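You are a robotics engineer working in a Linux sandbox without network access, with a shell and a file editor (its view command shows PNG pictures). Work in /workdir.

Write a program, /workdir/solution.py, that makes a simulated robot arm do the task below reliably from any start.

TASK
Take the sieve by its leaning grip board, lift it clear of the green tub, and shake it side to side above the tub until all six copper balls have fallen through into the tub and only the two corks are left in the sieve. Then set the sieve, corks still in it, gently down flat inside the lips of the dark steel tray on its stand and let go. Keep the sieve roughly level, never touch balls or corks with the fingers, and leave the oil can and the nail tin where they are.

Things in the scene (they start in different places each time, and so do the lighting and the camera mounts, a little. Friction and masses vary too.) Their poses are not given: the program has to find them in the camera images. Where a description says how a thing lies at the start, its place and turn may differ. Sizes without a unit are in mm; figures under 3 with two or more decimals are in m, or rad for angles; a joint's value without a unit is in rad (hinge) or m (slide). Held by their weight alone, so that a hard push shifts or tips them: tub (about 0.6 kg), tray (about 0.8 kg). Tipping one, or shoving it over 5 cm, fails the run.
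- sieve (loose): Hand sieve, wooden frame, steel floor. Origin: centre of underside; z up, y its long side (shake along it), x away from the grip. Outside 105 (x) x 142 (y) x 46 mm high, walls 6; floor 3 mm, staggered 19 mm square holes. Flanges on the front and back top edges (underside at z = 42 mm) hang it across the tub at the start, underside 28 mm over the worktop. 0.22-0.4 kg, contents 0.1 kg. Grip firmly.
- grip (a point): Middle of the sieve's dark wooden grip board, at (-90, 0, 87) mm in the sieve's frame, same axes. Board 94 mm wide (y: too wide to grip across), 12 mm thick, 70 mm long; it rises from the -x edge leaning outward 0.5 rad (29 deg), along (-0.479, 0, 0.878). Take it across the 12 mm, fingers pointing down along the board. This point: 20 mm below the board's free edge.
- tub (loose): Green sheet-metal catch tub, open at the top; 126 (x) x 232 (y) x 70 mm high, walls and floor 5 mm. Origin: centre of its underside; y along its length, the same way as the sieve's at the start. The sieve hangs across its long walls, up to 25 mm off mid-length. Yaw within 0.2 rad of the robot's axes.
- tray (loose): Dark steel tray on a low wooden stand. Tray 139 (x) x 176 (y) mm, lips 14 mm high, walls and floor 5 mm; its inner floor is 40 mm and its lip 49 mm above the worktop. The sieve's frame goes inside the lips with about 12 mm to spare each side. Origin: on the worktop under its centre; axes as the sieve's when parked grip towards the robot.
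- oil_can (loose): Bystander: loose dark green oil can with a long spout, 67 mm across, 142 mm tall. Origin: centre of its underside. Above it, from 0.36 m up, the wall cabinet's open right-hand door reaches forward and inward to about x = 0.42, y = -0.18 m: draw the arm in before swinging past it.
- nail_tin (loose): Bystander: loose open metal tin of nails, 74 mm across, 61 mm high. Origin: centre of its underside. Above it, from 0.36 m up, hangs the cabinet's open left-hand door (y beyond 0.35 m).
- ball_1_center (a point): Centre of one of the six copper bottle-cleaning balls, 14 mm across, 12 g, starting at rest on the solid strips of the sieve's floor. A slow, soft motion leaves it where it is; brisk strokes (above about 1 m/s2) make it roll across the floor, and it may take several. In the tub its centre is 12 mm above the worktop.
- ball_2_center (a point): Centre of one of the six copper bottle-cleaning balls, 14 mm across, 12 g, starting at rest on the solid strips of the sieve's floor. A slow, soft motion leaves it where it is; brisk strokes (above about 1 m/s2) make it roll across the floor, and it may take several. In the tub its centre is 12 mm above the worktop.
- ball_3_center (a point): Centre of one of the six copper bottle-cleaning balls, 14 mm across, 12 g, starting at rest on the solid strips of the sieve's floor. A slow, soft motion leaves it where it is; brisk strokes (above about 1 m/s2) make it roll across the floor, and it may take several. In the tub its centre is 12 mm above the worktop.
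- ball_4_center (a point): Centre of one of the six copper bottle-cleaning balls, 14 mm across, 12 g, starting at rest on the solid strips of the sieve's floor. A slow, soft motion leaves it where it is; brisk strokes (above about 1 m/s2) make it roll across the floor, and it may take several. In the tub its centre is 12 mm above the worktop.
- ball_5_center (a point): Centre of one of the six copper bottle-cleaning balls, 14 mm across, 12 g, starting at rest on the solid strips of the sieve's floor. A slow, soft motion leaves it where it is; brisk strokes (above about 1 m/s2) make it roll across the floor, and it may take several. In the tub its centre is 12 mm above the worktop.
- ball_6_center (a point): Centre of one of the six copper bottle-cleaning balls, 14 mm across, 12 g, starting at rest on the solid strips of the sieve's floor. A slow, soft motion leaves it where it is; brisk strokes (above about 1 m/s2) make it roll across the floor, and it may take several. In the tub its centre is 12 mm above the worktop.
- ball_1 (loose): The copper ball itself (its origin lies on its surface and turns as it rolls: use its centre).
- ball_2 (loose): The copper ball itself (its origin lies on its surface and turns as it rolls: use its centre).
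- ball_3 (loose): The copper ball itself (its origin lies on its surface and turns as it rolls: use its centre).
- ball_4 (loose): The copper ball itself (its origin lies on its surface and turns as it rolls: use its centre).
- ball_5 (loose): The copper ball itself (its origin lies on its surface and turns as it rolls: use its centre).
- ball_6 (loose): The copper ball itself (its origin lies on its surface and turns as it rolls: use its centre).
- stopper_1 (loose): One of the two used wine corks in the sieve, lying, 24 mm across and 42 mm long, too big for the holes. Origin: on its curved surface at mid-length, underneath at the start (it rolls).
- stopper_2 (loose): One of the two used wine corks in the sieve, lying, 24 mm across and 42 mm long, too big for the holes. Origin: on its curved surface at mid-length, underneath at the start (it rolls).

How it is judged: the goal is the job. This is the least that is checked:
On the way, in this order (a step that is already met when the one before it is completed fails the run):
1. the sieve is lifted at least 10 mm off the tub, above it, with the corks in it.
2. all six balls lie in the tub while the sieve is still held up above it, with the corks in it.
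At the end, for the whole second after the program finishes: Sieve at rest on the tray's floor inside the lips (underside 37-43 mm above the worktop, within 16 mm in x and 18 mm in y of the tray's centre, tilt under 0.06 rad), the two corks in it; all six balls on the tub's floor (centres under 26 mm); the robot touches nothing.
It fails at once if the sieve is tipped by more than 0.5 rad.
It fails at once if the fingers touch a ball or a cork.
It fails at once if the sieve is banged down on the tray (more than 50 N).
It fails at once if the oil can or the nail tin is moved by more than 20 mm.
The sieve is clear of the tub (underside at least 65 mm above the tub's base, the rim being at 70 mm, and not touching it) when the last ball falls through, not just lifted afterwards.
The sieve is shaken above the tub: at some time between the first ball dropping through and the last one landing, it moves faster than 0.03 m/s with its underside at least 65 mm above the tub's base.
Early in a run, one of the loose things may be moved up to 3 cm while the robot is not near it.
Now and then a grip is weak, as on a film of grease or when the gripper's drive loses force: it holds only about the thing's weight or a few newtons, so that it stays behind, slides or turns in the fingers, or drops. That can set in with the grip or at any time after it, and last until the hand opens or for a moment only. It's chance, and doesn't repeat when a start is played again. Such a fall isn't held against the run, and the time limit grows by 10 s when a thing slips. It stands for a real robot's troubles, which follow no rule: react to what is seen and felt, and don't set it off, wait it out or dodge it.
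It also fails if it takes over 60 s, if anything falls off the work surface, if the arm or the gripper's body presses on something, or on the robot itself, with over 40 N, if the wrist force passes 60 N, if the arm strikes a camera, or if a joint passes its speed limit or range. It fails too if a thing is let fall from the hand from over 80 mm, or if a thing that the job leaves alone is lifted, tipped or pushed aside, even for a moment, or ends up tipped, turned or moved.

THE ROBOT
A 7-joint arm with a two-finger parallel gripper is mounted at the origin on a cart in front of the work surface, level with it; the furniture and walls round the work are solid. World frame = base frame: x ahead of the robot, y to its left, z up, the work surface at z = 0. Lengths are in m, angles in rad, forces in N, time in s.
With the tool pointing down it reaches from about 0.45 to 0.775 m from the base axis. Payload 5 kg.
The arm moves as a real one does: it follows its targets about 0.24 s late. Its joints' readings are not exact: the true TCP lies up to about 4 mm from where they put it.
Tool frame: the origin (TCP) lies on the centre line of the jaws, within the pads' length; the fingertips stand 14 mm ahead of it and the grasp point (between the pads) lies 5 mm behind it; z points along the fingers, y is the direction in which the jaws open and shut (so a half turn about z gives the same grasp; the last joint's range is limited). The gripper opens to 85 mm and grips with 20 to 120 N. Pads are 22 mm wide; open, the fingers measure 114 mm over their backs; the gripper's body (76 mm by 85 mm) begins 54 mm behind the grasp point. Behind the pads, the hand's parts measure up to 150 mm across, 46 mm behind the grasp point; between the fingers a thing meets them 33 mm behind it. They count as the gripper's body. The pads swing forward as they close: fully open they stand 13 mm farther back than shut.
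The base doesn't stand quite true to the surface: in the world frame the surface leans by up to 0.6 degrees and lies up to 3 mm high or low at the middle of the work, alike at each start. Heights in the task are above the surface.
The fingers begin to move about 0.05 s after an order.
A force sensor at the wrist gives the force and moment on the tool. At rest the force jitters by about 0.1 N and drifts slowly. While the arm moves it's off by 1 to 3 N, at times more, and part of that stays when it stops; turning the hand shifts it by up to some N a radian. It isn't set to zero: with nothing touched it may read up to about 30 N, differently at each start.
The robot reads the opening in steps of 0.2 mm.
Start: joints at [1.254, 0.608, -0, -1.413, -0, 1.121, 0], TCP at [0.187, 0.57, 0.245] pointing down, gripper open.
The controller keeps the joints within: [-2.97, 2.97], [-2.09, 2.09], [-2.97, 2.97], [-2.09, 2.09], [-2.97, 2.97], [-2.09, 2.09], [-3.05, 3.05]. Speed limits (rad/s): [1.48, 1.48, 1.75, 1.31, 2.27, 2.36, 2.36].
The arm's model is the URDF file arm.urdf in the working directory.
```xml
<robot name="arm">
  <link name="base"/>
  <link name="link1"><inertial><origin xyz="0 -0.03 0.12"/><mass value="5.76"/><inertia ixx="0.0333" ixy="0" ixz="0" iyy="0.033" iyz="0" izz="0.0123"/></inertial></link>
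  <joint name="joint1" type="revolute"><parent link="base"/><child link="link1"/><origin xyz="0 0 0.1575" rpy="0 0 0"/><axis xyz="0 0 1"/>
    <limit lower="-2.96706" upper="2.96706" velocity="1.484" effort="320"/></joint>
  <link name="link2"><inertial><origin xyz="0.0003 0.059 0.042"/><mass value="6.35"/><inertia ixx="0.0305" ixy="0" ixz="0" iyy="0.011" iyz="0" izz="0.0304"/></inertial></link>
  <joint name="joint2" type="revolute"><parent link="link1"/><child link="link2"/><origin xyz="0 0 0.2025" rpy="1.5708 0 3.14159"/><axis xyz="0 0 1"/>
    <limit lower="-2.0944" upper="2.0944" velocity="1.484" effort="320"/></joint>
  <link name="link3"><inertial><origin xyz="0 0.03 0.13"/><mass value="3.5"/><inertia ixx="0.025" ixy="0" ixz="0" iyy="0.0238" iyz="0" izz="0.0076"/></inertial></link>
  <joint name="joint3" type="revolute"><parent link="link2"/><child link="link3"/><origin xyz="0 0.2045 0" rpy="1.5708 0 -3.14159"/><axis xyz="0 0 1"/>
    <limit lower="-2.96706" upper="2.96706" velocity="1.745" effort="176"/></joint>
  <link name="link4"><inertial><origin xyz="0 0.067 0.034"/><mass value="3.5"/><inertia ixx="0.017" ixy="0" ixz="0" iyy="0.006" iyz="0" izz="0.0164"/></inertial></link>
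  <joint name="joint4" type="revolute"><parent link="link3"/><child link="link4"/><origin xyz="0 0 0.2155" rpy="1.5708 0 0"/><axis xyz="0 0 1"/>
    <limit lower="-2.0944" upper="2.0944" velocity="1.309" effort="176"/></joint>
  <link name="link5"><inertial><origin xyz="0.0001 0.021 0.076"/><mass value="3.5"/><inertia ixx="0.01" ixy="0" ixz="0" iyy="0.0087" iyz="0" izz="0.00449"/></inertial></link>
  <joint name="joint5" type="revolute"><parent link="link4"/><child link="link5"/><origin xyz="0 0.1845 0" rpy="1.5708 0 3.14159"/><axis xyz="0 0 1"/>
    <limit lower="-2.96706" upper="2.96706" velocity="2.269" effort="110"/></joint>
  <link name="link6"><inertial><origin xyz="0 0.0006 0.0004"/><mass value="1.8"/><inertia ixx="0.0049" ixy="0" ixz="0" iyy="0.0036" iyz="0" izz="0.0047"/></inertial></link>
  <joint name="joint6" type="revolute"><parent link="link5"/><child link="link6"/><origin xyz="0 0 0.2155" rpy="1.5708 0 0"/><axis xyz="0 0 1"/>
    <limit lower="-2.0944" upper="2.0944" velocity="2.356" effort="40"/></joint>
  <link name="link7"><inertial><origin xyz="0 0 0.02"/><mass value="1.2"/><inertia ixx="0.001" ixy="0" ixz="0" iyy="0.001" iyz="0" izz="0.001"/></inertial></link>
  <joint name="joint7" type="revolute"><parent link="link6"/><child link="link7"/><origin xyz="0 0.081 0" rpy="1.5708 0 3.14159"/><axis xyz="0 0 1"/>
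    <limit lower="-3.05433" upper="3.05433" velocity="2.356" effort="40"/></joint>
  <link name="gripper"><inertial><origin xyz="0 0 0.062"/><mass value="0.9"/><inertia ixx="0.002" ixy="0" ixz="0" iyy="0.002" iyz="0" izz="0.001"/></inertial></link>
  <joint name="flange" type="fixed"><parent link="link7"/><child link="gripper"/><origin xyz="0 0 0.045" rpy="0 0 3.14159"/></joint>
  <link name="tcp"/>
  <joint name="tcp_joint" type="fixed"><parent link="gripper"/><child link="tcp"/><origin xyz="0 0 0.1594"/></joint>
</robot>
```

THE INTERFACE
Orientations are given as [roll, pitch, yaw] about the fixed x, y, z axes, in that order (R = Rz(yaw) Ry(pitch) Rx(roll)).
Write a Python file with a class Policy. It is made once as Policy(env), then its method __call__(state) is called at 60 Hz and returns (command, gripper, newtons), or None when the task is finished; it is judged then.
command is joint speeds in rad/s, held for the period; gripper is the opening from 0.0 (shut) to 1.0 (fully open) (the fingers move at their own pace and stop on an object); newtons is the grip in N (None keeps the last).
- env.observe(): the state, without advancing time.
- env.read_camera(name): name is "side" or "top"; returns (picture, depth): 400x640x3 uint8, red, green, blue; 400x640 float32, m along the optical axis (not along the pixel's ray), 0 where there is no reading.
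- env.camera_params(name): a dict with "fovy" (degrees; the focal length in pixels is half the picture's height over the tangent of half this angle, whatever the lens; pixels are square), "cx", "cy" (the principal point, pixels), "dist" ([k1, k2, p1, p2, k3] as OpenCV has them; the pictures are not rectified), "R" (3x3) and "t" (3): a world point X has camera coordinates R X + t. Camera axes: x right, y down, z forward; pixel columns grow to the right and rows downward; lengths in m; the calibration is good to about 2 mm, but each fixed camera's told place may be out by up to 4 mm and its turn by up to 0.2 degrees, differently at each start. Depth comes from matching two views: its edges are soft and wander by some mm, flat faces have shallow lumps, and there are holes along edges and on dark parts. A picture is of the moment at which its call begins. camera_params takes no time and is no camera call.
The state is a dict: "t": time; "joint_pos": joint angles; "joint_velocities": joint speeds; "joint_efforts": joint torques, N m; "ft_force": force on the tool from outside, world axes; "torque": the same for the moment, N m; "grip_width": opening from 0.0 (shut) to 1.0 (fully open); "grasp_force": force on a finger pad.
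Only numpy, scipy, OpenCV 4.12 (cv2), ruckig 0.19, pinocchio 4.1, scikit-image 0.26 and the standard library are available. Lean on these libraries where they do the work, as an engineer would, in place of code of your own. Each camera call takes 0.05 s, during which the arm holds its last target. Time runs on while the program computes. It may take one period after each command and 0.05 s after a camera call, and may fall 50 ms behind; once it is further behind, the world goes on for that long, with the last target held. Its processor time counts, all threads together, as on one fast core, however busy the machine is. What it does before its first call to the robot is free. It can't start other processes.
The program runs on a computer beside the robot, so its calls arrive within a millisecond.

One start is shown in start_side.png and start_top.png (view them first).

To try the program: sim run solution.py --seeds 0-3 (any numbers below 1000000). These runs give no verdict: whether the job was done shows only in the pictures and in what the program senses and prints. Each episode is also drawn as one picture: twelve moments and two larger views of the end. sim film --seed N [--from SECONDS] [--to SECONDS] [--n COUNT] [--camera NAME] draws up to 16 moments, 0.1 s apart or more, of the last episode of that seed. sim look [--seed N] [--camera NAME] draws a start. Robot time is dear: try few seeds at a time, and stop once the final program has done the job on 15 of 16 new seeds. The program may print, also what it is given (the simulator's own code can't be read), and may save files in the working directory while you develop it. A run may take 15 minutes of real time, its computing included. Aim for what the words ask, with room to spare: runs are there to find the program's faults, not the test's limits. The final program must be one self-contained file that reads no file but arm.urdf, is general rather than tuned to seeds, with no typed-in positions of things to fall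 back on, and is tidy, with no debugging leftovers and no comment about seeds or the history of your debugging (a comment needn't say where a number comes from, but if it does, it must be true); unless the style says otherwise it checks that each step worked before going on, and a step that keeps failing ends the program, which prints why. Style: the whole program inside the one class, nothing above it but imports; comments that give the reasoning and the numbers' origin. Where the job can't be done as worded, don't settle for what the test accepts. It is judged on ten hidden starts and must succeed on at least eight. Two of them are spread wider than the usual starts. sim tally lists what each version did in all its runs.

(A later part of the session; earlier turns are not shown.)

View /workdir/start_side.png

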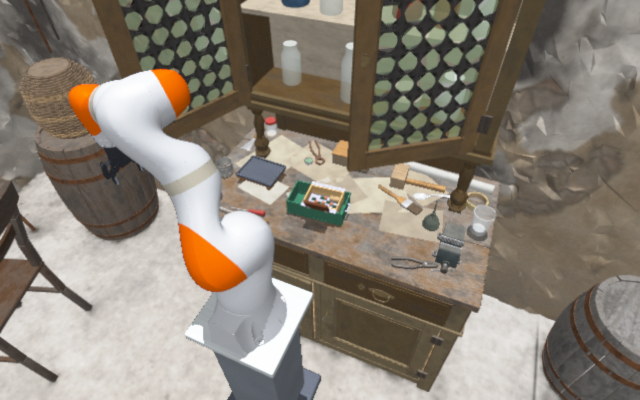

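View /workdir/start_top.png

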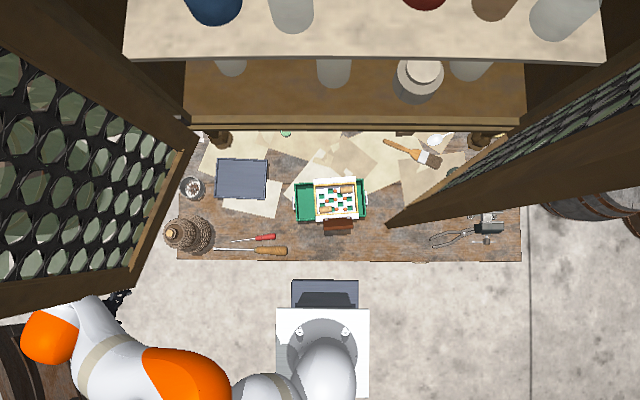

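```bash
cd /workdir && sim tally | tail -8; cat fin.py; wc -l solution.py
```

```bash
cd /workdir && cat solution.py | head -420
```

```bash
cd /workdir && cat solution.py | tail -n +421
```

```text
version 7, dev.py: 4 runs, on seeds 12-15; peak wrist force 13 N, highest fall 87 mm, largest shift of a thing to be left alone 0 mm
version 8, dev.py: 4 runs, on seeds 16-19; peak wrist force 9 N, highest fall 86 mm, largest shift of a thing to be left alone 0 mm
version 9, dev.py: 4 runs, on seeds 20-23; peak wrist force 10 N, highest fall 87 mm, largest shift of a thing to be left alone 0 mm
version 10, dev.py: 4 runs, on seeds 20-21,24-25; peak wrist force 9 N, highest fall 85 mm, largest shift of a thing to be left alone 0 mm
version 11, solution.py: 16 runs, on seeds 1000-1015; peak wrist force 18 N, highest fall 88 mm, largest shift of a thing to be left alone 0 mm
version 12, dev.py: 2 runs, on seeds 1012,1015; peak wrist force 16 N, highest fall 89 mm, largest shift of a thing to be left alone 0 mm
version 13, dev.py: 4 runs, on seeds 10,20-21,1012; peak wrist force 15 N, highest fall 71 mm, largest shift of a thing to be left alone 0 mm
The program as it stands hasn't run.
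import sys,re,cv2,numpy as np
ims=[]
for f in re.findall(r'/workdir/pics/\S+png',open(sys.argv[1]).read()):
    im=cv2.imread(f)[675+165:675+275,165:415]; im=cv2.resize(np.clip(im*1.5,0,255).astype(np.uint8),None,fx=3.8,fy=3.8,interpolation=cv2.INTER_CUBIC); cv2.putText(im,f[-8:-4],(5,20),0,.7,(0,0,255),2); ims.append(im)
cv2.imwrite('z1.png',np.vstack([np.hstack(ims[i:i+2]) for i in range(0,len(ims),2)]))
1064 solution.py
```

```text
from collections import deque

import cv2
import numpy as np
import pinocchio as pin
import ruckig
from scipy import ndimage, optimize
from scipy.interpolate import BSpline
from scipy.spatial.transform import Rotation


class Policy:
    """Sift the copper balls into the tub, then park the sieve on the tray.

    The top camera gives the poses, by fitting edges of known height; both cameras' depth
    gives a map of the doors and the clutter. One grasp and route are planned for the whole
    job, each step is checked by sight or feel, and a sieve that slips is put down and retaken.

    Poses are 4x4 matrices in the robot's base frame; lengths are in metres.
    """

    DT = 1 / 60

    # Sizes from the task description.
    LEAN = 0.5
    BOARD_UP = np.array([-np.sin(LEAN), 0, np.cos(LEAN)])       # in the sieve's frame
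    BOARD_NORMAL = np.array([np.cos(LEAN), 0, np.sin(LEAN)])
    BOARD_TOP = np.array([-0.090, 0, 0.087]) + 0.020 * BOARD_UP  # middle of the free edge
    BOARD_HALF = 0.047
    SIEVE_HALF, SIEVE_RIM = (0.0525, 0.071), 0.046
    TUB_HALF, TUB_RIM = (0.063, 0.116), 0.070
    TRAY_HALF, TRAY_LIP, TRAY_FLOOR = (0.0695, 0.088), 0.049, 0.040
    HANGING = 0.028                     # the sieve's underside when it hangs in the tub

    # The holes' centres: a staggered pattern of 31 mm pitch, measured in the pictures.
    HOLES = 0.0155 * np.array([(x, y) for y in (3, -1) for x in (-1, 1)]
                              + [(x, y) for y in (1, -3) for x in (-2, 0, 2)])
    HOLE_HALF = 0.0095

    # Heights of the sieve's underside. It is shaken 8 mm over the tub's rim, so that the balls
    # fall 76 mm, within the 80 mm that a thing may fall. It is carried 18 mm over the rim.
    SIFTING, CARRY = 0.078, 0.088

    # The arm's lag passes 54 % of a 1.5 Hz stroke (measured), so 33 mm ordered gives 18 mm
    # and 1.6 m/s2: above the 1 m/s2 that sets the balls rolling, far too little to throw a cork.
    STROKE, STROKE_RATE = 0.033, 1.5
    LAST_SHAKE = 40                     # s; a way back, a burst and parking take 19 of the 60
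    GRIP = 70                           # N; on 22 mm pads, thrice the sieve's 0.45 N m of tipping

    # Colour mixes (weights on red, green, blue) in which a part outshines its surroundings.
    WOOD, BROWN, STEEL = (1, 0, -0.5), (1, -1.6, 0), (0, 0, 0.5)
    GREEN, SLATE = (-1, 1, 0), (-1.2, 0, 0.8)

    GOOD_MATCH = 0.32                   # a right fit of the sieve's edges scores 0.45 to 0.8

    # The arm as spheres (joint, x, y, z, radius), from the upper arm to the finger tips.
    SPHERES = np.array([
        (3, 0, 0, 0.03, 0.080), (3, 0, 0.03, 0.12, 0.074), (3, 0, 0.045, 0.215, 0.078),
        (4, 0, 0.01, 0.046, 0.080), (4, 0, 0.065, 0.05, 0.070), (4, 0, 0.12, 0.034, 0.074),
        (4, 0, 0.175, 0.005, 0.078), (5, 0, 0, 0.034, 0.076), (5, 0, 0.031, 0.076, 0.062),
        (5, 0, 0.06, 0.116, 0.052), (5, 0, 0.065, 0.166, 0.050), (5, 0, 0.06, 0.215, 0.058),
        (6, 0, 0, 0, 0.082), (6, 0, -0.03, 0.011, 0.067), (7, 0, 0, 0, 0.062),
        (7, 0, 0, 0.06, 0.050), (7, 0, 0, 0.11, 0.052),
        (7, 0, 0.036, 0.155, 0.033), (7, 0, -0.036, 0.155, 0.033),
        (7, 0, 0.030, 0.203, 0.018), (7, 0, -0.030, 0.203, 0.018)])

    # The room in 10 mm cubes. Above the map's top there are only the upright doors.
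    MAP_CORNER, MAP_CELL, MAP_SHAPE = np.array([-0.1, -0.8, 0.0]), 0.01, (91, 161, 42)

    class Trouble(Exception):
        """A step did not work; the message says why."""

    def __init__(self, env):
        self.env = env
        self.rng = np.random.default_rng(0)
        model = pin.buildModelFromUrdf("arm.urdf")
        self.links = [model.jointPlacements[j].homogeneous for j in range(1, 8)]
        self.tool = model.frames[model.getFrameId("tcp")].placement.homogeneous
        self.q_max = np.array(model.upperPositionLimit) - 0.008
        self.v_max = np.array(model.velocityLimit)
        length = [np.linalg.norm(link[:3, 3]) for link in self.links]
        self.shoulder = np.array([0, 0, length[0] + length[1]])
        self.upper_arm, self.forearm = length[2] + length[3], length[4] + length[5]
        self.hand = length[6] + self.tool[2, 3]
        self.cameras = {}
        self.sieve_edges = self.model_sieve()
        self.opening, self.squeeze = 1.0, 20.0
        self.state = self.target = self.tub = self.tray = self.room = self.plan = None
        # The tool's pose in the sieve's frame while it is held: as last seen, and as gripped.
        self.hold = self.first_hold = None
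        self.loads = deque(maxlen=15)   # the wrist's force and torque over the last quarter second
        self.swivel = 0.0
        self.at_board = self.sifted = False
        self.script = self.run()

    def __call__(self, state):
        self.state = state
        self.loads.append(np.append(state["ft_force"], state["torque"]))
        if self.target is None:
            self.target = np.array(state["joint_pos"], float)
        wanted = next(self.script, None)
        if wanted is None:
            return None
        speed = (np.clip(wanted, -self.q_max, self.q_max) - self.target) / self.DT
        speed /= max(1, abs(speed / (0.85 * self.v_max)).max())
        self.target = self.target + speed * self.DT
        return speed, self.opening, self.squeeze

    # ------------------------------------------------------------------ geometry

    @staticmethod
    def pose(x=0.0, y=0.0, z=0.0, yaw=0.0):
        """A level pose, or an array of them if the arguments are arrays."""
        x, y, z, yaw = np.broadcast_arrays(x, y, z, yaw)
        out = np.tile(np.eye(4), (*x.shape, 1, 1))
        out[..., 0, 0] = out[..., 1, 1] = np.cos(yaw)
        out[..., 1, 0], out[..., 0, 1] = np.sin(yaw), -np.sin(yaw)
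        out[..., :3, 3] = np.stack([x, y, z], -1)
        return out

    @staticmethod
    def yaw(pose):
        return np.arctan2(pose[1, 0], pose[0, 0])

    @staticmethod
    def gap(a, b):
        """Distance and angle between two poses."""
        turn = Rotation.from_matrix(a[:3, :3].T @ b[:3, :3]).magnitude()
        return np.linalg.norm(a[:3, 3] - b[:3, 3]), turn

    def level(self, pose, z):
        """The level pose at height z over the given one."""
        return self.pose(pose[0, 3], pose[1, 3], z, self.yaw(pose))

    @staticmethod
    def blend(a, b, s):
        """Poses at the fractions s of the straight way from a to b."""
        s = np.asarray(s, float)[:, None]
        turn = Rotation.from_matrix(a[:3, :3].T @ b[:3, :3]).as_rotvec()
        out = np.tile(np.eye(4), (len(s), 1, 1))
        out[:, :3, :3] = a[:3, :3] @ Rotation.from_rotvec(s * turn).as_matrix()
        out[:, :3, 3] = (1 - s) * a[:3, 3] + s * b[:3, 3]
        return out

    def maximise(self, score, spread, count, rounds):
        """Cross-entropy search about zero; returns the best vector and its score.

        It needs no gradients and steps over the small false peaks of an edge score.
        """
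        mean, cov = np.zeros(len(spread)), np.diag(np.square(spread))
        best = mean
        for _ in range(rounds):
            trials = mean + self.rng.standard_normal((count, len(mean))) @ np.linalg.cholesky(cov).T
            trials[0] = best
            scores = score(trials)
            elite = trials[np.argsort(-scores)[:count // 12]]
            best, mean = elite[0], elite.mean(0)
            cov = 0.3 * cov + 0.7 * np.cov(elite.T)
        return best, scores.max()

    # ------------------------------------------------------------------ seeing

    def look(self, name="top"):
        """One picture, with a world point for each pixel (NaN where depth is missing)."""
        if name not in self.cameras:
            cam = dict(self.env.camera_params(name))
            cam["f"] = f = 200 / np.tan(np.radians(cam["fovy"]) / 2)
            cam["eye"] = -cam["R"].T @ cam["t"]
            K = np.array([[f, 0, cam["cx"]], [0, f, cam["cy"]], [0, 0, 1]])
            pixels = np.dstack(np.meshgrid(np.arange(640.0), np.arange(400.0)))
            rays = cv2.undistortPoints(pixels.reshape(-1, 1, 2), K, cam["dist"])
            rays = np.dstack([rays.reshape(400, 640, 2), np.ones((400, 640))]) @ cam["R"]
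            cam["rays"] = rays.astype(np.float32)
            self.cameras[name] = cam
        cam = self.cameras[name]
        picture, depth = self.env.read_camera(name)
        depth = np.where(depth > 0, depth, np.float32(np.nan))
        if "scale" not in cam:
            # Depth is off by up to a centimetre: scale it to put the worktop, the commonest
            # height near zero, at zero.
            z = cam["eye"][2] + cam["rays"][..., 2] * depth
            cam["scale"] = float(cam["eye"][2] / (cam["eye"][2] - np.median(z[abs(z) < 0.025])))
        points = cam["eye"].astype(np.float32) + cam["rays"] * (cam["scale"] * depth)[..., None]
        return {"cam": cam, "rgb": picture.astype(np.float32), "points": points,
                "z": np.ascontiguousarray(points[..., 2])}

    @staticmethod
    def sample(view, image, points):
        """The image's values where an (n, m, 3) array of world points appears."""
        cam = view["cam"]
        local = (points @ cam["R"].T + cam["t"]).astype(np.float32)
        x, y = local[..., 0] / local[..., 2], local[..., 1] / local[..., 2]
        k1, k2, p1, p2, k3 = (float(k) for k in cam["dist"])
        r2 = x * x + y * y
        radial = 1 + r2 * (k1 + r2 * (k2 + r2 * k3))
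        u = x * radial + 2 * p1 * x * y + p2 * (r2 + 2 * x * x)
        v = y * radial + 2 * p2 * x * y + p1 * (r2 + 2 * y * y)
        f = float(cam["f"])
        return cv2.remap(image, u * f + float(cam["cx"]), v * f + float(cam["cy"]),
                         cv2.INTER_LINEAR)

    @staticmethod
    def edge(a, b, outward, colour):
        """Probe pairs along an edge: rows of (point inside, point outside, colour mix).

        A pair straddles the edge by 2.5 mm, a little under one pixel of the top camera.
        """
        a, b = np.array(a, float), np.array(b, float)
        count = max(2, round(np.linalg.norm(b - a) / 0.007))
        along = a + np.outer((np.arange(count) + 0.5) / count, b - a)
        step = 0.0025 * np.array(outward, float)
        return np.stack([along - step, along + step, np.tile(colour, (count, 1))], 1)

    def rectangle(self, half, heights, colour, sense=1):
        """Probes round a rectangle; heights are those of its +x, -x, +y and -y sides."""
        hx, hy = half
        sides = [((hx, -hy), (hx, hy), (1, 0)), ((-hx, -hy), (-hx, hy), (-1, 0)),
                 ((-hx, hy), (hx, hy), (0, 1)), ((-hx, -hy), (hx, -hy), (0, -1))]
        return np.vstack([self.edge((*a, z), (*b, z), (sense * n[0], sense * n[1], 0), colour)
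                          for (a, b, n), z in zip(sides, heights)])

    def model_sieve(self):
        """The sieve's edges as seen from above: wooden rim, holes, flanges, dark board."""
        (hx, hy), z = self.SIEVE_HALF, self.SIEVE_RIM
        parts = [self.rectangle((hx, hy), [z] * 4, self.WOOD),
                 self.rectangle((hx - 0.006, hy - 0.006), [z] * 4, self.WOOD, sense=-1)]
        for x, y in self.HOLES:
            hole = self.rectangle([self.HOLE_HALF] * 2, [0.003] * 4, self.STEEL, sense=-1)[1::3]
            parts.append(hole + [(x, y, 0), (x, y, 0), (0, 0, 0)])
        flange = hx + 0.018             # the flanges' width, measured in the pictures
        parts.append(self.edge((flange, -hy, z), (flange, hy, z), (1, 0, 0), self.STEEL))
        # The board's outer edge shows 2.5 mm inside its nominal place (measured likewise).
        lip = self.BOARD_TOP - 0.006 * self.BOARD_NORMAL + (0.0025, 0, 0)
        across = np.array([0, self.BOARD_HALF, 0])
        parts.append(self.edge(lip - across, lip + across, (-1, 0, 0), self.BROWN))
        for s in (1, -1):
            parts.append(self.edge((hx, s * hy, z), (flange, s * hy, z), (0, s, 0), self.STEEL))
            corner = self.BOARD_TOP + s * across
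            parts.append(self.edge(corner, corner - 0.045 * self.BOARD_UP, (0, s, 0), self.BROWN))
        return np.vstack(parts)

    def silhouette(self, view, guess, half, top, bottom, colour):
        """A box's outline: a wall that faces the camera ends at its foot, others at the top."""
        eye = np.linalg.solve(guess, np.append(view["cam"]["eye"], 1))
        facing = [eye[0] > half[0], eye[0] < -half[0], eye[1] > half[1], eye[1] < -half[1]]
        return self.rectangle(half, np.where(facing, bottom, top), colour)

    def fit(self, view, edges, guess, freedoms, count=200, rounds=9, bonus=None):
        """Move a model until its edges lie on the picture's; returns pose and match (0 to 1).

        Each row of freedoms is a shift (world axes) and a turn (own axes) of one sigma.
        """
        freedoms = np.array(freedoms, float)
        # Probes on the arm or a door, which stand well above the thing, must not vote.
        ceiling = guess[2, 3] + edges[:, 0, 2].max() + 0.05
        clear = 1 - cv2.dilate((view["z"] > ceiling).astype(np.float32), np.ones((5, 5)))
        image = np.dstack([view["rgb"], clear])
        probes, n = np.vstack([edges[:, 0], edges[:, 1]]), len(edges)

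        def poses(trials):
            change = trials @ freedoms
            out = np.tile(guess, (len(trials), 1, 1))
            out[:, :3, 3] += change[:, :3]
            out[:, :3, :3] = guess[:3, :3] @ Rotation.from_rotvec(change[:, 3:]).as_matrix()
            return out

        def match(T):
            seen = self.sample(view, image, probes @ T[:, :3, :3].mT + T[:, None, :3, 3])
            contrast = np.einsum("pnc,nc->pn", seen[:, :n, :3] - seen[:, n:, :3], edges[:, 2])
            visible = seen[:, :n, 3] * seen[:, n:, 3]
            # Saturating the contrast keeps a few strong false edges from winning.
            return (np.tanh(contrast / 60) * visible).mean(1), visible.mean(1)

        def score(trials):
            T = poses(trials)
            return match(T)[0] + (bonus(T) if bonus else 0)

        best = poses(self.maximise(score, np.ones(len(freedoms)), count, rounds)[0][None])
        votes, visible = match(best)
        return best[0], votes[0] / max(visible[0], 0.7)

    @staticmethod
    def sliding(shift, turn, axis=(0, 0, 1)):
        """Freedoms to slide horizontally and to turn about one axis."""
        return [(shift, 0, 0, 0, 0, 0), (0, shift, 0, 0, 0, 0), (0, 0, 0, *(turn * np.array(axis)))]

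    def box_round(self, points):
        """The level pose of the smallest rectangle round points, x away from the robot."""
        centre, _, degrees = cv2.minAreaRect(points[np.isfinite(points[:, 0]), :2])
        return self.pose(*centre, 0, np.radians((degrees + 45) % 90 - 45))

    @staticmethod
    def largest(mask, what):
        labels, count = ndimage.label(mask)
        if count == 0:
            raise Policy.Trouble(f"the {what} is not in the picture")
        return labels == 1 + np.argmax(np.bincount(labels.ravel())[1:])

    def find_tub(self, view):
        """The tub's pose, from its green in the first picture and from its last pose later."""
        guess = self.tub
        if guess is None:
            red, green, blue = view["rgb"].transpose(2, 0, 1)
            mask = (green > 1.3 * red + 5) & (green > blue) & (abs(view["z"] - 0.04) < 0.06)
            mask = cv2.morphologyEx(mask.astype(np.uint8), cv2.MORPH_OPEN, np.ones((2, 2)))
            # The sieve cuts the green in two: join the ends across it.
            joined = self.largest(cv2.dilate(mask, np.ones((15, 51))), "tub")
            guess = self.box_round(view["points"][joined & (mask > 0)])
        heights, inside = [self.TUB_RIM] * 4, np.subtract(self.TUB_HALF, 0.005)
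        edges = np.vstack([self.silhouette(view, guess, self.TUB_HALF, self.TUB_RIM, 0, self.GREEN),
                           self.rectangle(self.TUB_HALF, heights, self.GREEN),
                           self.rectangle(inside, heights, self.GREEN, sense=-1)])
        edges = edges[abs(edges[:, 0, 1]) > 0.045]          # the sieve hides the middle
        return self.find_standing(view, edges, guess, self.tub, "tub")

    def find_tray(self, view):
        """The tray's pose: at first it is the one wide grey plateau 40 to 49 mm high."""
        guess = self.tray
        if guess is None:
            red, green, blue = view["rgb"].transpose(2, 0, 1)
            grey = (blue > 0.75 * red) & (green < 1.25 * red) & (red < 215)
            mask = grey & (abs(view["z"] - 0.043) < 0.018) & (view["points"][..., 0] > 0.3)
            mask = cv2.morphologyEx(mask.astype(np.uint8), cv2.MORPH_CLOSE, np.ones((2, 2)))
            mask = cv2.morphologyEx(mask, cv2.MORPH_OPEN, np.ones((15, 15)))
            guess = self.box_round(view["points"][self.largest(mask, "tray")])
        edges = self.silhouette(view, guess, self.TRAY_HALF, self.TRAY_LIP, self.TRAY_LIP - 0.014,
                                self.SLATE)
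        return self.find_standing(view, edges, guess, self.tray, "tray")

    def find_standing(self, view, edges, guess, known, what):
        """Fit a thing that stands on the worktop, up to 3 cm from the guess."""
        rough, _ = max((self.fit(view, edges, guess, self.sliding(shift, 0.06), 300, 6)
                        for shift in (0.008, 0.025)), key=lambda found: found[1])
        pose, match = self.fit(view, edges, rough, self.sliding(0.003, 0.015))
        if known is None:
            if match < 0.25:
                raise self.Trouble(f"the {what} could not be made out")
            return pose
        # Later views are partly hidden by the arm: believe a move only on clear evidence.
        _, unmoved = self.fit(view, edges, known, self.sliding(0.0005, 0.003), 50, 2)
        return pose if match > unmoved + 0.06 else known

    def find_hanging_sieve(self, view):
        """The sieve in the tub, where it has 5 mm of play across and 40 mm along: pose, match."""
        freedoms = [(*(0.004 * self.tub[:3, 0]), 0, 0, 0), (*(0.022 * self.tub[:3, 1]), 0, 0, 0),
                    (0, 0, 0, 0, 0, 0.025)]
        guess, _ = self.fit(view, self.sieve_edges, self.level(self.tub, self.HANGING), freedoms, 400, 4)
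        return self.fit(view, self.sieve_edges, guess, self.sliding(0.002, 0.015))

    def find_loose_sieve(self, view, near):
        """The sieve in any attitude, after a slip: pose, match.

        Its heights in the depth picture lead the search in from afar; the edges finish it.
        """
        across = np.linspace(-1, 1, 5)
        # Flanges, floor and board; soft depth edges make the first two read 3 mm low.
        skin = [(x, 0.055 * y, self.SIEVE_RIM - 0.003) for x in (-0.056, 0.056) for y in across]
        skin += [(x, 0.04 * y, 0) for x in (-0.02, 0.02) for y in across]
        skin += [self.BOARD_TOP - down * self.BOARD_UP + (0.003, 0.032 * y, 0)
                 for down in (0.006, 0.016) for y in across]
        skin = np.array(skin)
        soft = dict(view, rgb=cv2.GaussianBlur(view["rgb"], (0, 0), 1.2) * 2)

        def lies_on_depth(T):
            points = skin @ T[:, :3, :3].mT + T[:, None, :3, 3]
            error = np.nan_to_num(self.sample(view, view["z"], points) - points[..., 2], nan=0.012)
            return -np.minimum(np.square(error / 0.025), 1).mean(1)

        def search(picture, guess, shift, turn, rounds):
            pose, match = self.fit(picture, self.sieve_edges, guess, np.diag([shift] * 3 + [turn] * 3),
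                                   150, rounds, lies_on_depth)
            return match + lies_on_depth(pose[None])[0], match, pose

        # It may have fallen some way off: start from the middle of the pale wood and cork.
        red, green, blue = view["rgb"].transpose(2, 0, 1)
        wood = view["points"][(red - blue > 70) & (green > 0.7 * red) & (abs(view["z"] - 0.085) < 0.065)]
        wood = wood[(abs(wood[:, :2] - near[:2, 3]) < (0.1, 0.2)).all(1)]
        middle = np.median(wood, 0) - (0, 0, 0.025) if len(wood) > 60 else near[:3, 3]
        found = []
        for roll, pitch in ((0, 0), (0, -0.3), (0, 0.3), (-0.35, 0), (0.35, 0), (0, 0)):
            guess = self.pose(*middle, self.yaw(near))
            guess[:3, :3] = guess[:3, :3] @ Rotation.from_rotvec((roll, pitch, 0)).as_matrix()
            found.append(search(view, search(soft, guess, 0.018, 0.16, 8)[2], 0.004, 0.05, 5))
        _, match, pose = search(view, max(found, key=lambda f: f[0])[2], 0.003, 0.04, 12)
        return pose, match

    def find_sieve(self, view, near=None):
        """The sieve lying free: hanging in the tub, or, if it fell at near, wherever it lies."""
        pose, match = self.find_hanging_sieve(view)
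        if near is not None or match < self.GOOD_MATCH:
            loose, loose_match = self.find_loose_sieve(view, self.tub if near is None else near)
            # Six freedoms always fit a little better than three.
            if loose_match > match + 0.06:
                pose, match = loose, loose_match
        if match < self.GOOD_MATCH:
            raise self.Trouble("the sieve could not be made out")
        return pose

    def balls_in(self, view, sieve, over_tub):
        """Whether any copper shows on the sieve's floor."""
        y, x = np.meshgrid(np.arange(-0.066, 0.067, 0.002), np.arange(-0.048, 0.049, 0.002))
        floor = np.dstack([x, y, np.full_like(x, 0.004)]) @ sieve[:3, :3].T + sieve[:3, 3]
        colours = ndimage.gaussian_filter(self.sample(view, view["rgb"], floor), (0.7, 0.7, 0))
        red, green, blue = colours.transpose(2, 0, 1)
        # In sample pictures of many lightings a ball scored 43 or more, cork and wood 27 or less.
        copper = red - green - 0.5 * abs(green - blue)
        if over_tub:                    # balls already in the tub show through the holes
            for hx, hy in self.HOLES:
                copper[np.maximum(abs(x - hx), abs(y - hy)) < self.HOLE_HALF + 0.003] = 0
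        return copper.max() > 33

    def room_in_tray(self, sieve):
        """The least gap between a corner of the sieve's frame and the tray's lips."""
        corners = np.array([(x, y, 0, 1) for x in (-1, 1) for y in (-1, 1)]) * (*self.SIEVE_HALF, 0, 1)
        corners = corners @ np.linalg.solve(self.tray, sieve).T
        return (np.subtract(self.TRAY_HALF, 0.005) - abs(corners[:, :2])).min()

    # ------------------------------------------------------------------ kinematics

    def frames(self, q):
```

```text
        """The seven joint frames, (n, 7, 4, 4), of n postures at once."""
        spin = np.tile(np.eye(4), (len(q), 7, 1, 1))
        spin[..., 0, 0] = spin[..., 1, 1] = np.cos(q)
        spin[..., 1, 0] = np.sin(q)
        spin[..., 0, 1] = -spin[..., 1, 0]
        out = np.array(self.links) @ spin
        for j in range(1, 7):
            out[:, j] = out[:, j - 1] @ out[:, j]
        return out

    def tcp(self, q):
        return self.frames(q[None])[0, 6] @ self.tool

    def solve(self, tcp, swivel):
        """Closed-form postures for n tool poses, the elbow swung by swivel from straight up.

        Shoulder and wrist are ball joints, so the elbow lies on a circle round the line
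        between them. A wrist too near or too far gives a joint 4 that strain() rejects.
        """
        a, b = self.upper_arm, self.forearm
        reach = tcp[:, :3, 3] - self.hand * tcp[:, :3, 2] - self.shoulder
        d = np.linalg.norm(reach, axis=1, keepdims=True)
        axis = reach / d
        d = np.clip(d, 0.1, a + b - 1e-4)
        side = np.cross([0, 0, 1.0], axis)
        side /= np.linalg.norm(side, axis=1, keepdims=True)
        along = (a * a - b * b + d * d) / (2 * d)
        swivel = np.reshape(swivel, (-1, 1))
        out = np.cos(swivel) * np.cross(axis, side) + np.sin(swivel) * side
        elbow = along * axis + np.sqrt(a * a - along * along) * out
        q = np.zeros((len(tcp), 7))
        q[:, 0] = np.arctan2(elbow[:, 1], elbow[:, 0])
        q[:, 1] = np.arccos(elbow[:, 2] / a)
        fore = Rotation.from_euler("ZY", q[:, :2]).inv().apply(d * axis - elbow)
        q[:, 2] = np.arctan2(fore[:, 1], fore[:, 0])
        q[:, 3] = -np.arccos(np.clip(fore[:, 2] / b, -1, 1))
        # With the wrist at zero the hand points along the forearm; what remains is a z-y-z
        # turn, in the frame of joint 7 at zero.
        straight = self.frames(q)[:, 6, :3, :3]
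        w = straight.mT @ tcp[:, :3, :3] @ self.tool[:3, :3].T
        q[:, 4] = np.arctan2(w[:, 1, 2], w[:, 0, 2])
        q[:, 5] = np.arccos(np.clip(w[:, 2, 2], -1, 1))
        q[:, 6] = np.arctan2(w[:, 2, 1], -w[:, 2, 0])
        return q

    def spheres(self, q):
        """The centres of the arm's spheres, (n, spheres, 3), in one matrix product for speed."""
        joint = self.SPHERES[:, 0].astype(int) - 1
        local = np.zeros((len(joint), 7, 4))
        local[np.arange(len(joint)), joint] = np.insert(self.SPHERES[:, 1:4], 3, 1, axis=1)
        rows = self.frames(q)[:, :, :3].transpose(0, 2, 1, 3).reshape(-1, 28)
        return (rows @ local.reshape(-1, 28).T).reshape(len(q), 3, -1).mT

    # ------------------------------------------------------------------ planning

    def map_room(self, views):
        """The distance from every cube of the room to the furniture and the bystanders."""
        points = np.vstack([view["points"].reshape(-1, 3) for view in views])
        colours = np.vstack([view["rgb"].reshape(-1, 3) for view in views])
        keep = (points[:, 2] > 0.015) & (points[:, 2] < 0.9) & (abs(points[:, 0] - 0.35) < 0.45)
        keep &= (abs(points[:, 1]) < 0.8) & (np.hypot(points[:, 0], points[:, 1]) > 0.3)
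        points, (red, green, blue) = points[keep], colours[keep].T
        keep = np.ones(len(points), bool)
        for centre, radius in zip(self.spheres(self.target[None])[0], self.SPHERES[:, 4]):
            keep &= np.square(points - centre).sum(1) > (radius + 0.035) ** 2       # the arm itself
        for thing, half in ((self.tub, self.TUB_HALF), (self.tray, self.TRAY_HALF)):
            local = (points - thing[:3, 3]) @ thing[:3, :3]
            keep &= (abs(local[:, :2]) > np.add(half, (0.07, 0.04))).any(1) | (local[:, 2] > 0.2)
        cells = np.rint((points - self.MAP_CORNER) / self.MAP_CELL).astype(int)
        z = points[:, 2]

        def dense(chosen, axes, alone, around):
            """Cells with enough points, in and around them, to be no stray depth readings."""
            count = np.zeros(self.MAP_SHAPE[:axes])
            np.add.at(count, tuple(cells[keep & chosen, :axes].T), 1)
            return (count >= alone) & (ndimage.uniform_filter(count, 3) * 3 ** axes >= around)

        # What stands on the worktop is solid from its top down.
        solid = dense(z < 0.3, 3, 1, 24)
        solid = np.maximum.accumulate(solid[..., ::-1], axis=2)[..., ::-1]
        # The oil can's spout gives no depth: make low, dull greenish things 142 mm tall.
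        can = dense((green > 0.92 * red) & (green > blue) & (green < 140) & (z < 0.07), 2, 1, 12)
        solid[can & solid[..., 2] & ~ndimage.binary_dilation(solid[..., 8], iterations=5), :15] = True
        # The cabinet and its doors are solid from 0.36 m up.
        solid[dense(z > 0.38, 2, 25, 150), 36:] = True
        self.room = ndimage.distance_transform_edt(~solid, self.MAP_CELL)

    def clearance(self, q, sieve=None):
        """The gap between each of the arm's spheres and its surroundings, for n postures."""
        centres = self.spheres(q)
        cells = np.moveaxis((centres - self.MAP_CORNER) / self.MAP_CELL, -1, 0)
        gap = ndimage.map_coordinates(self.room, cells, order=1, mode="nearest")
        gap = np.minimum(gap, centres[..., 2])
        # From the wrist on, the arm can also meet its own base, the tub, the tray and the sieve.
        hand = self.SPHERES[:, 0] >= 6
        near = centres[:, hand]
        out, up = np.hypot(near[..., 0], near[..., 1]), np.maximum(0, near[..., 2] - 0.4)
        others = [np.hypot(out, up) - 0.14]
        boxes = [(self.tub, (0, 0, 0), (*self.TUB_HALF, self.TUB_RIM)),
                 (self.tray, (0, 0, 0), (*self.TRAY_HALF, self.TRAY_LIP))]
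        if sieve is not None:
            boxes.append((sieve, (-0.085, 0, 0), (0.02, self.BOARD_HALF, 0.105)))
        for thing, middle, half in boxes:
            local = (near - thing[:3, 3]) @ thing[:3, :3] - middle
            # These are known far better than the room, so they get by with 12 mm less margin.
            others.append(np.linalg.norm(np.maximum(abs(local) - half, 0), axis=-1) + 0.012)
        gap[:, hand] = np.minimum(gap[:, hand], np.min(others, 0))
        return gap - self.SPHERES[:, 4]

    def strain(self, q, sieve=None):
        """0 with 35 mm and 0.05 rad to spare, 1 with only 10 mm left or at a joint's limit."""
        spare = (self.q_max - abs(q)).min(1)
        gap = self.clearance(q, sieve).min(1)
        # A margin can be given up, but a joint's limit cannot: the strain soars beyond it.
        joints = 1 - spare / np.where(spare > 0, 0.05, 0.015)
        return np.maximum(np.maximum((0.035 - gap) / 0.025, joints), 0)

    def grasp(self, slant, flip):
        """Tool poses in the sieve's frame for an array of slants.

        Straight down the board, the wrist mostly comes nearer to the shoulder than the 0.41 m
        at which the elbow is folded to its limit. The hand is then slanted within the board's
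        plane, which keeps the pads flat on it, and moves toward the near corner, so that the
        corner stays 24 mm behind the grasp point where the palm allows 33.
        """
        slant = slant[:, None]
        depth = 0.017 + 0.006 * np.sin(slant) ** 8      # side on, the corner is no hindrance
        room = (0.024 - depth * np.cos(slant)) / np.maximum(abs(np.sin(slant)), 1e-6)
        aside = np.sign(slant) * np.maximum(self.BOARD_HALF - room, 0) * (0, 1, 0)
        back = self.in_board(slant)
        jaw = np.broadcast_to(flip * self.BOARD_NORMAL, back.shape)
        hold = np.tile(np.eye(4), (len(slant), 1, 1))
        hold[:, :3, :3] = np.stack([np.cross(jaw, -back), jaw, -back], -1)
        hold[:, :3, 3] = self.BOARD_TOP - depth * self.BOARD_UP + aside - 0.005 * back
        return hold

    def in_board(self, angle):
        """The direction in the board's plane at an angle from straight up the board."""
        return np.cos(angle) * self.BOARD_UP + np.sin(angle) * (0, 1, 0)

    # The route's stations, and how far each may be moved (x, y, yaw in the tub's or the tray's
    # axes) to bring it within reach. Shaking keeps every hole at least 8 mm inside the tub's
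    # walls; parking uses at most 7 of the 12 mm to spare in the tray.
    LIFTED, SHAKE, ACROSS, OVER_TRAY, MOUTH = 0, 1, [2, 3], 4, 5
    LEEWAY = np.array([(0, 0, 0.05), (0.002, 0.010, 0.12), (0.06, 0, 0.3), (0.06, 0, 0.3),
                       (0.02, 0, 0.15), (0.002, 0.003, 0.07)])
    # A trial route is 21 numbers: the leeway used, the elbow's swivel along the way, the
    # directions of backing off at the tray and at the pick, and the hand's slant.
    NUDGES, SWIVELS, LEAVE, ARRIVE, SLANT = slice(0, 13), slice(13, 18), 18, 19, 20
    SLANT_STEP = 0.15

    def stations(self, sieve, trials):
        """Rows of (x, y, z, yaw, swivel) for the sieve, for each of n trial routes."""
        def row(pose, z):
            return np.array([pose[0, 3], pose[1, 3], z, self.yaw(pose), 0])

        lifted = row(sieve, self.CARRY if self.sifted else self.SIFTING)
        shake = lifted if self.sifted else row(self.tub, self.SIFTING)
        over, mouth = row(self.tray, self.CARRY), row(self.tray, self.TRAY_LIP + 0.014)
        out = np.tile([lifted, *np.linspace(shake, over, 4), mouth], (len(trials), 1, 1))
        out[:, self.ACROSS, 2] = self.CARRY
        nudge = np.zeros((len(trials), 6, 3))
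        nudge[:, self.LEEWAY > 0] = np.tanh(trials[:, self.NUDGES])
        nudge *= self.LEEWAY
        c, s = np.cos(out[..., 3]), np.sin(out[..., 3])
        out[..., 0] += c * nudge[..., 0] - s * nudge[..., 1]
        out[..., 1] += s * nudge[..., 0] + c * nudge[..., 1]
        out[..., 3] += nudge[..., 2]
        out[..., 4] = 0.4 * trials[:, self.SWIVELS][:, [0, 1, 2, 3, 4, 4]]
        if self.hold is not None:       # the route starts from where the elbow is
            out[:, self.LIFTED, 4] = self.swivel
        if self.sifted:
            out[:, self.SHAKE] = out[:, self.LIFTED]
        return out

    def route_strain(self, sieve, trials, hold, picking):
        """The strain at points along each trial's route, from the pick (if any) to the retreat."""
        n, stations = len(trials), self.stations(sieve, trials)
        rows = [stations, (stations[:, :1] + stations[:, 1:2]) / 2]
        rows += [s * stations[:, 1:4] + (1 - s) * stations[:, 2:5] for s in (0.2, 0.4, 0.6, 0.8)]
        if not self.sifted:
            along = np.append(self.tub[:2, 1], (0, 0, 0)) * self.STROKE
            rows.append(stations[:, [self.SHAKE]] + np.array([along, -along]))
        rows.append(stations[:, [self.MOUTH]] * (1, 1, 0, 1, 1) + (0, 0, self.TRAY_FLOOR - 0.004, 0, 0))
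        rows = np.hstack(rows)
        places, swivels = self.pose(*np.moveaxis(rows[..., :4], -1, 0)), rows[..., 4]
        retreat = places[:, -1] @ self.backed_off(hold, trials[:, self.LEAVE])
        tcps = [places @ hold[:, None], retreat[:, None]]
        swivels = [swivels, swivels[:, -1:]]
        if picking:
            tcps.append(sieve @ np.stack([hold, self.backed_off(hold, trials[:, self.ARRIVE])], 1))
            swivels.append(rows[:, [0, 0], 4])
        q = self.solve(np.hstack(tcps).reshape(-1, 4, 4), np.hstack(swivels)).reshape(n, -1, 7)
        # A joint that wraps round, or a wrist that passes through straight, is no route.
        broken = (np.ptp(q[..., 4:], axis=1).max(1) > 2.6) | (q[..., 5].min(1) < 0.2)
        strain = self.strain(q.reshape(-1, 7)).reshape(n, -1) + 3 * broken[:, None]
        for k in (self.SHAKE, self.MOUTH):
            strain[:, k] = np.maximum(strain[:, k], self.hiding(q[:, k], places[:, k]))
        return strain

    def hiding(self, q, sieves):
        """How far the elbow covers the sieve in the top camera: 0 not at all, 1 by 40 mm."""
        elbow, eye = self.SPHERES[:, 0] <= 4, self.cameras["top"]["eye"]
        rays = self.spheres(q)[:, elbow] - eye
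        scale = (self.CARRY - eye[2]) / rays[..., 2]
        local = (eye + scale[..., None] * rays - sieves[:, None, :3, 3]) @ sieves[:, :3, :3]
        apart = np.linalg.norm(np.maximum(abs(local[..., :2]) - self.SIEVE_HALF, 0), axis=-1)
        return np.clip((scale * self.SPHERES[elbow, 4] - apart).max(1) / 0.04, 0, 1)

    def backed_off(self, hold, choice):
        """Holds drawn 55 mm off the board, in some direction between up it and along the hand."""
        slant = np.arcsin(-hold[:, 1, 2])
        out = hold.copy()
        out[:, :3, 3] += 0.055 * self.in_board((slant * (0.6 + 0.5 * np.tanh(choice)))[:, None])
        return out

    def plan_route(self, sieve, hold=None):
        """Choose the stations and, unless the sieve is in the hand, the least slanted grasp."""
        def search(start, flip, spread, rounds):
            def holds(trials):
                if hold is not None:
                    return np.tile(hold, (len(trials), 1, 1))
                return self.grasp(np.clip(self.SLANT_STEP * trials[:, self.SLANT], -1.57, 1.57), flip)

            def strain(trials):
                return self.route_strain(sieve, trials, holds(trials), hold is None)

            def score(steps):
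                trials = start + steps
                worst = strain(trials) ** 2
                swings = np.square(np.diff(trials[:, self.SWIVELS])).sum(1)
                slant = abs(trials[:, self.SLANT]) if hold is None else 0
                return -(worst.max(1) + worst.mean(1) + 0.02 * slant + 0.025 * swings
                         + np.square(trials[:, :self.SLANT]) @ weights)

            if rounds:
                step, value = self.maximise(score, np.full(len(start), spread), 96, rounds)
            else:
                step, value = 0, score(np.zeros((1, len(start))))[0]
            best = (start + step)[None]
            best[:, self.SLANT] = np.arcsin(-holds(best)[:, 1, 2]) / self.SLANT_STEP
            return {"value": value, "numbers": best[0], "flip": flip,
                    "strain": strain(best).max(), "hold": holds(best)[0],
                    "ready": self.backed_off(holds(best), best[:, self.ARRIVE])[0],
                    "stations": self.stations(sieve, best)[0]}

        def refine(plan, spread, rounds):
            return search(plan["numbers"], plan["flip"], spread, rounds)

        # Leeway on the way across is nearly free. It is dear in the tray, and dearest over the
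        # tub, where a sieve that is kept square clears the walls even if it sags to the rim.
        weights = np.array([0.3, 0.2, 0.06, 1.5] + [0.01] * 6 + [0.08] * 3 + [0.01] * 7)
        if hold is not None:
            plan = refine(self.plan, 0.4, 7)
        else:
            starts = []
            for slant in np.linspace(-1.4, 1.4, 15):
                # Of the hand's two half-turns, take the one with joint 7 nearer mid-range.
                tcp = self.level(sieve, self.CARRY) @ self.grasp(np.array([slant]), 1)
                flip = 1 if abs(self.solve(tcp, 0.0)[0, 6]) < np.pi / 2 else -1
                starts.append(search(np.append(np.zeros(20), slant / self.SLANT_STEP), flip, 0, 0))
            # The hand may come from the right, from above or from the left: try each.
< truncated lines 263-363 >
...ig.InputParameter(1), ruckig.Trajectory(1)
        job.target_position = [times[-1]]
        job.max_velocity, job.max_acceleration, job.max_jerk = [1], [1.5 / ramp], [4.5 / ramp ** 2]
        ruckig.Ruckig(1).calculate(job, progress)
        for t in np.arange(self.DT, progress.duration + self.DT, self.DT):
            if stop and stop():
                yield from self.halt()
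                return False
            at = progress.at_time(min(t, progress.duration))[0][0]
            yield np.array([np.interp(at, times, joint) for joint in path.T])
        for _ in self.settle():
            if stop and stop():
                yield from self.halt()
                return False
            yield self.target
        return True

    def move(self, tcps, swivels, speed, ramp, stop=None):
        """Move the tool in straight lines through poses, each with its elbow swivel."""
        tcps, swivels = [self.tcp(self.target), *tcps], [self.swivel, *swivels]
        s = np.linspace(0, 1, 25)[1:]
        line = np.vstack([self.blend(a, b, s) for a, b in zip(tcps, tcps[1:])])
        swing = np.hstack([a + s * (b - a) for a, b in zip(swivels, swivels[1:])])
        path = self.solve(line, swing)
        if abs(np.diff(np.vstack([self.target, path]), axis=0)).max() > 0.3:
            raise self.Trouble("a straight move would flip the wrist")
        arrived = yield from self.follow(path, speed, ramp, stop)
        self.swivel = swing[abs(path - self.target).sum(1).argmin()]
        return arrived

    def shift(self, offset, speed, ramp, stop=None):
        goal = self.pose(*offset) @ self.tcp(self.target)
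        return (yield from self.move([goal], [self.swivel], speed, ramp, stop))

    def jaws(self, opening, seconds):
        """Move the fingers gradually, so that they do not knock the board about."""
        for step in np.linspace(self.state["grip_width"], opening, round(seconds / self.DT)):
            self.opening = step
            yield self.target
        yield from self.wait(0.15)

    def width(self):
        return 0.085 * self.state["grip_width"]

    def gripping(self):
        """The board reads 10 to 12 mm: less is an empty hand, more a hand prised open."""
        return 0.008 < self.width() < 0.0145 and self.state["grasp_force"] > self.GRIP / 2

    def carry(self, stations, speed, ramp):
        """Take the held sieve through some of the planned stations."""
        rows, bumped = self.plan["stations"][stations], self.feeler(14)
        if not (yield from self.move(self.pose(*rows[:, :4].T) @ self.hold, rows[:, 4], speed, ramp,
                                     lambda: bumped() or not self.gripping())):
            raise self.Trouble("the sieve hit something" if self.gripping() else "the grip gave way")

    def lower(self, distance, speed):
        """Go straight down until the sieve rests, or is lost; False if it meets nothing.

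        The wrist's torque is the finer sense: 0.6 N m is about 2.5 N at the sieve.
        """
        touched = self.feeler(6, 0.6)
        return not (yield from self.shift((0, 0, -distance), speed, 0.2,
                                          lambda: touched() or self.width() < 0.008))

    # ------------------------------------------------------------------ the job

    def held_sieve(self):
        """Where the joints say the held sieve is."""
        return self.here() @ np.linalg.inv(self.hold)

    def check_hold(self):
        """See the sieve in the hand, note its exact pose there, and return view and pose.

        The pads fix the board's plane, so it can only shift, or turn about the jaws' axis.
        """
        view = self.look()
        sieve, match = self.fit(view, self.sieve_edges, self.held_sieve(),
                                self.sliding(0.004, 0.04, self.BOARD_NORMAL))
        if not self.gripping():
            raise self.Trouble(f"the grip is weak or empty ({self.state['grasp_force']:.0f} N)")
        if match < self.GOOD_MATCH:
            raise self.Trouble("the sieve is not seen where the hand should have it")
        self.hold = np.linalg.inv(sieve) @ self.here()
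        if self.first_hold is None:
            self.first_hold = self.hold
        # A sound grip creeps by up to about 3 mm and 0.07 rad at the pads.
        slid, turned = self.gap(self.first_hold, self.hold)
        if slid > 0.006 or turned > 0.13:
            raise self.Trouble("the sieve has slipped in the fingers")
        return view, sieve

    def reach_for(self, sieve):
        """Swing the open hand up to the board; returns the sieve's pose as seen from there."""
        self.opening = 0.7
        for _ in range(4):
            self.plan_route(sieve)
            swivel = self.plan["stations"][self.LIFTED, 4]
            path = self.plan_swing(self.solve((sieve @ self.plan["ready"])[None], swivel)[0], sieve)
            yield self.target
            # Turning the hand shifts the force reading by some newtons, hence the wide limit.
            if not (yield from self.follow(path, 0.7, 0.6, self.feeler(35))):
                raise self.Trouble("the hand bumped into something on its way to the sieve")
            self.swivel = swivel
            # Something may have been moved meanwhile.
            view, before, tray = self.look(), sieve, self.tray
            self.tub, self.tray = self.find_tub(view), self.find_tray(view)
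            sieve, match = self.fit(view, self.sieve_edges, sieve, self.sliding(0.003, 0.015))
            hanging, hanging_match = self.find_hanging_sieve(view)
            if hanging_match > match + 0.03:
                sieve = hanging
            elif match < self.GOOD_MATCH:
                sieve = self.find_sieve(view, before)
            if max(self.gap(before, sieve)[0], self.gap(tray, self.tray)[0]) < 0.004:
                return sieve
        raise self.Trouble("the sieve or the tray keeps moving")

    def pick_up(self, sieve):
        sieve = yield from self.reach_for(sieve)
        self.at_board = True
        self.opening = 0.55             # 17 mm to spare on each side of the board
        grasp = sieve @ self.plan["hold"]
        if not (yield from self.move([grasp], [self.swivel], 0.08, 0.3, self.feeler(9))):
            raise self.Trouble("the fingers struck the board")
        # Close softly first. If the aim was a little off, the jaws press the leaning board down
        # or lift it: follow until it just rests again, so that its height is known, then squeeze.
        unloaded = self.load()[2]
        self.squeeze = 20
        yield from self.jaws(0.05, 0.6)
        if self.load()[2] - unloaded > 4:
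            yield from self.shift((0, 0, 0.006), 0.01, 0.1, lambda: self.load()[2] - unloaded < 2)
        elif self.load()[2] - unloaded < -1.5:
            yield from self.shift((0, 0, -0.006), 0.007, 0.1, lambda: self.load()[2] - unloaded > -1)
        self.opening, self.squeeze = 0.0, self.GRIP
        yield from self.wait(0.25)
        self.hold, self.first_hold = self.plan["hold"], None
        # The jaws have set the board's attitude; the sieve's height is as it was seen.
        seen = self.pose(z=sieve[2, 3] - self.held_sieve()[2, 3]) @ self.held_sieve()
        self.hold = np.linalg.inv(seen) @ self.here()
        view, sieve = self.check_hold()
        self.tub = self.find_tub(view)  # closing may have nudged it
        self.plan_route(sieve, self.hold)
        yield self.target
        # Straight up and softly, so that no ball rolls before the sieve is clear of the tub.
        yield from self.carry([self.LIFTED], 0.09, 0.4)
        self.check_hold()

    def shake(self, strokes, pitch):
        """Shake along the tub; a slight pitch rolls balls off the strips beside the walls."""
        t = np.arange(0, strokes / self.STROKE_RATE, self.DT)
        swell = np.sin(np.pi / 2 * np.minimum(np.minimum(t, t[-1] - t) / 0.4, 1)) ** 2
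        stroke = swell * self.STROKE * np.sin(2 * np.pi * self.STROKE_RATE * t)
        centre = self.tcp(self.target) @ np.linalg.inv(self.hold)
        sieves = self.pose(*np.outer(self.tub[:3, 1], stroke)) @ centre
        nod = np.outer(pitch * np.sin(2 * np.pi * t / t[-1]), (0, 1, 0))
        sieves[:, :3, :3] = centre[:3, :3] @ Rotation.from_rotvec(nod).as_matrix()
        bumped = self.feeler(18)
        for posture in self.solve(sieves @ self.hold, self.swivel):
            if bumped() or not self.gripping():
                yield from self.halt()
                raise self.Trouble("the sieve came loose or knocked against something while shaken")
            yield posture
        yield from self.settle()

    def sift(self):
        """Shake over the tub until two looks running show no ball, for four bursts at most."""
        clean, bursts = 0, 0
        while bursts == 0 or (clean < 2 and bursts < 4 and self.state["t"] < self.LAST_SHAKE):
            yield from self.carry([self.SHAKE], 0.06, 0.4)
            # The second clean round is for a ball hidden by the hand, a wall or a cork.
            yield from self.shake(3 if clean else 4, 0.035 * (-1) ** bursts if bursts else 0)
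            clean = 0 if self.balls_in(*self.check_hold(), over_tub=True) else clean + 1
            self.sifted, bursts = clean > 0, bursts + 1

    def bring_to_tray(self):
        """Carry the sieve across, and look for balls where none can show through the holes."""
        self.tray, self.sifted = self.find_tray(self.look()), True
        self.plan_route(self.held_sieve(), self.hold)
        yield self.target
        yield from self.carry([self.SHAKE, *self.ACROSS, self.OVER_TRAY], 0.2, 0.6)
        self.sifted = not self.balls_in(*self.check_hold(), over_tub=False)

    def set_down(self):
        """Line the sieve up with the lips and lower it onto the tray's floor."""
        for _ in range(3):
            yield from self.carry([self.MOUTH], 0.06, 0.3)
            _, sieve = self.check_hold()
            if self.room_in_tray(sieve) > 0.003:
                break
        else:
            raise self.Trouble("the sieve would not line up with the tray")
        yield self.target
        for _ in range(3):
            if not (yield from self.lower(self.held_sieve()[2, 3] - self.TRAY_FLOOR + 0.012, 0.01)):
                break
            # A touch higher than the lips is not the floor. If it was real, it comes again.
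            if self.held_sieve()[2, 3] < self.TRAY_LIP:
                return
        raise self.Trouble("the sieve did not meet the tray's floor where expected")

    def put_back(self):
        """Rest a sieve that has slipped, but is still between the fingers, on what is nearest."""
        if self.hold is None or self.width() < 0.008 or self.state["grasp_force"] < 1:
            return
        sieve, match = self.find_loose_sieve(self.look(), self.held_sieve())
        if match > self.GOOD_MATCH:
            self.hold = np.linalg.inv(sieve) @ self.here()
        if match > self.GOOD_MATCH and sieve[2, 3] > self.TUB_RIM - 0.015:
            supports = [self.tub, self.tray] if self.sifted else [self.tub]
            support = min(supports, key=lambda thing: self.gap(thing, sieve)[0])
            # Level it and square it up over the support, as far as the arm allows.
            for goal in self.blend(sieve, self.level(support, self.CARRY), (1, 0.6, 0.3)):
                tcps = np.array([goal, self.pose(z=self.TRAY_FLOOR - goal[2, 3]) @ goal]) @ self.hold
                if self.strain(self.solve(tcps, self.swivel)).max() < 1.4:
                    bumped = self.feeler(8)
                    yield from self.move(tcps[:1], [self.swivel], 0.1, 0.3,
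                                         lambda: bumped() or self.width() < 0.008)
                    break
        if self.width() > 0.008:
            yield from self.lower(max(self.held_sieve()[2, 3] - self.HANGING, 0) + 0.005, 0.025)

    def let_go(self):
        """Open the hand and draw it off the board, by the way that leaves the arm most room."""
        self.squeeze = 20
        yield from self.jaws(0.6, 0.5)
        self.hold, self.at_board = None, False
        hold = np.tile(self.plan["hold"], (5, 1, 1))
        ways = np.linalg.inv(hold) @ self.backed_off(hold, np.linspace(1, -1.5, 5))
        goals = self.tcp(self.target) @ ways
        goal = goals[np.maximum(self.strain(self.solve(goals, self.swivel)), 0.3).argmin()]
        yield from self.move([goal], [self.swivel], 0.1, 0.3, self.feeler(12))

    def find_parked_sieve(self, view):
        """The sieve's pose if it is seen lying flat inside the tray's lips, else None."""
        sieve, match = self.fit(view, self.sieve_edges, self.level(self.tray, self.TRAY_FLOOR),
                                self.sliding(0.006, 0.04), 300)
        return sieve if match > self.GOOD_MATCH and self.room_in_tray(sieve) > 0 else None

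    def attempt(self, sieve):
        """Everything from the reach to the touch-down on the tray."""
        yield from self.pick_up(sieve)
        while True:
            if not self.sifted:
                yield from self.sift()
            yield from self.bring_to_tray()
            if self.sifted or self.state["t"] > self.LAST_SHAKE:
                break
            yield from self.carry([*self.ACROSS[::-1], self.SHAKE], 0.2, 0.6)
            self.plan_route(self.held_sieve(), self.hold)
        yield from self.set_down()

    def run(self):
        """The whole job, as a generator of joint targets; a failed attempt starts afresh."""
        try:
            view = self.look()
            self.tub, self.tray = self.find_tub(view), self.find_tray(view)
            sieve = self.find_sieve(view)
            self.map_room([view, self.look("side")])
            for _ in range(4):
                try:
                    yield from self.attempt(sieve)
                except self.Trouble as trouble:
                    print(f"Trouble at {self.state['t']:.1f} s: {trouble}.")
                    yield from self.put_back()
                if self.hold is not None:
                    sieve = self.held_sieve()
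                if self.at_board:
                    yield from self.let_go()
                view = self.look()
                parked = self.find_parked_sieve(view)
                if parked is None:
                    self.tub, self.tray = self.find_tub(view), self.find_tray(view)
                    sieve = self.find_sieve(view, sieve)
                    continue
                sieve, self.sifted = parked, not self.balls_in(view, parked, over_tub=False)
                if self.sifted:
                    print("Done: the sieve is parked, and no ball is seen in it.")
                    return
                if self.state["t"] > self.LAST_SHAKE:
                    raise self.Trouble("a ball is still in the parked sieve, and time is up")
            raise self.Trouble("four attempts have failed")
        except self.Trouble as trouble:
            print(f"Giving up: {trouble}.")
```

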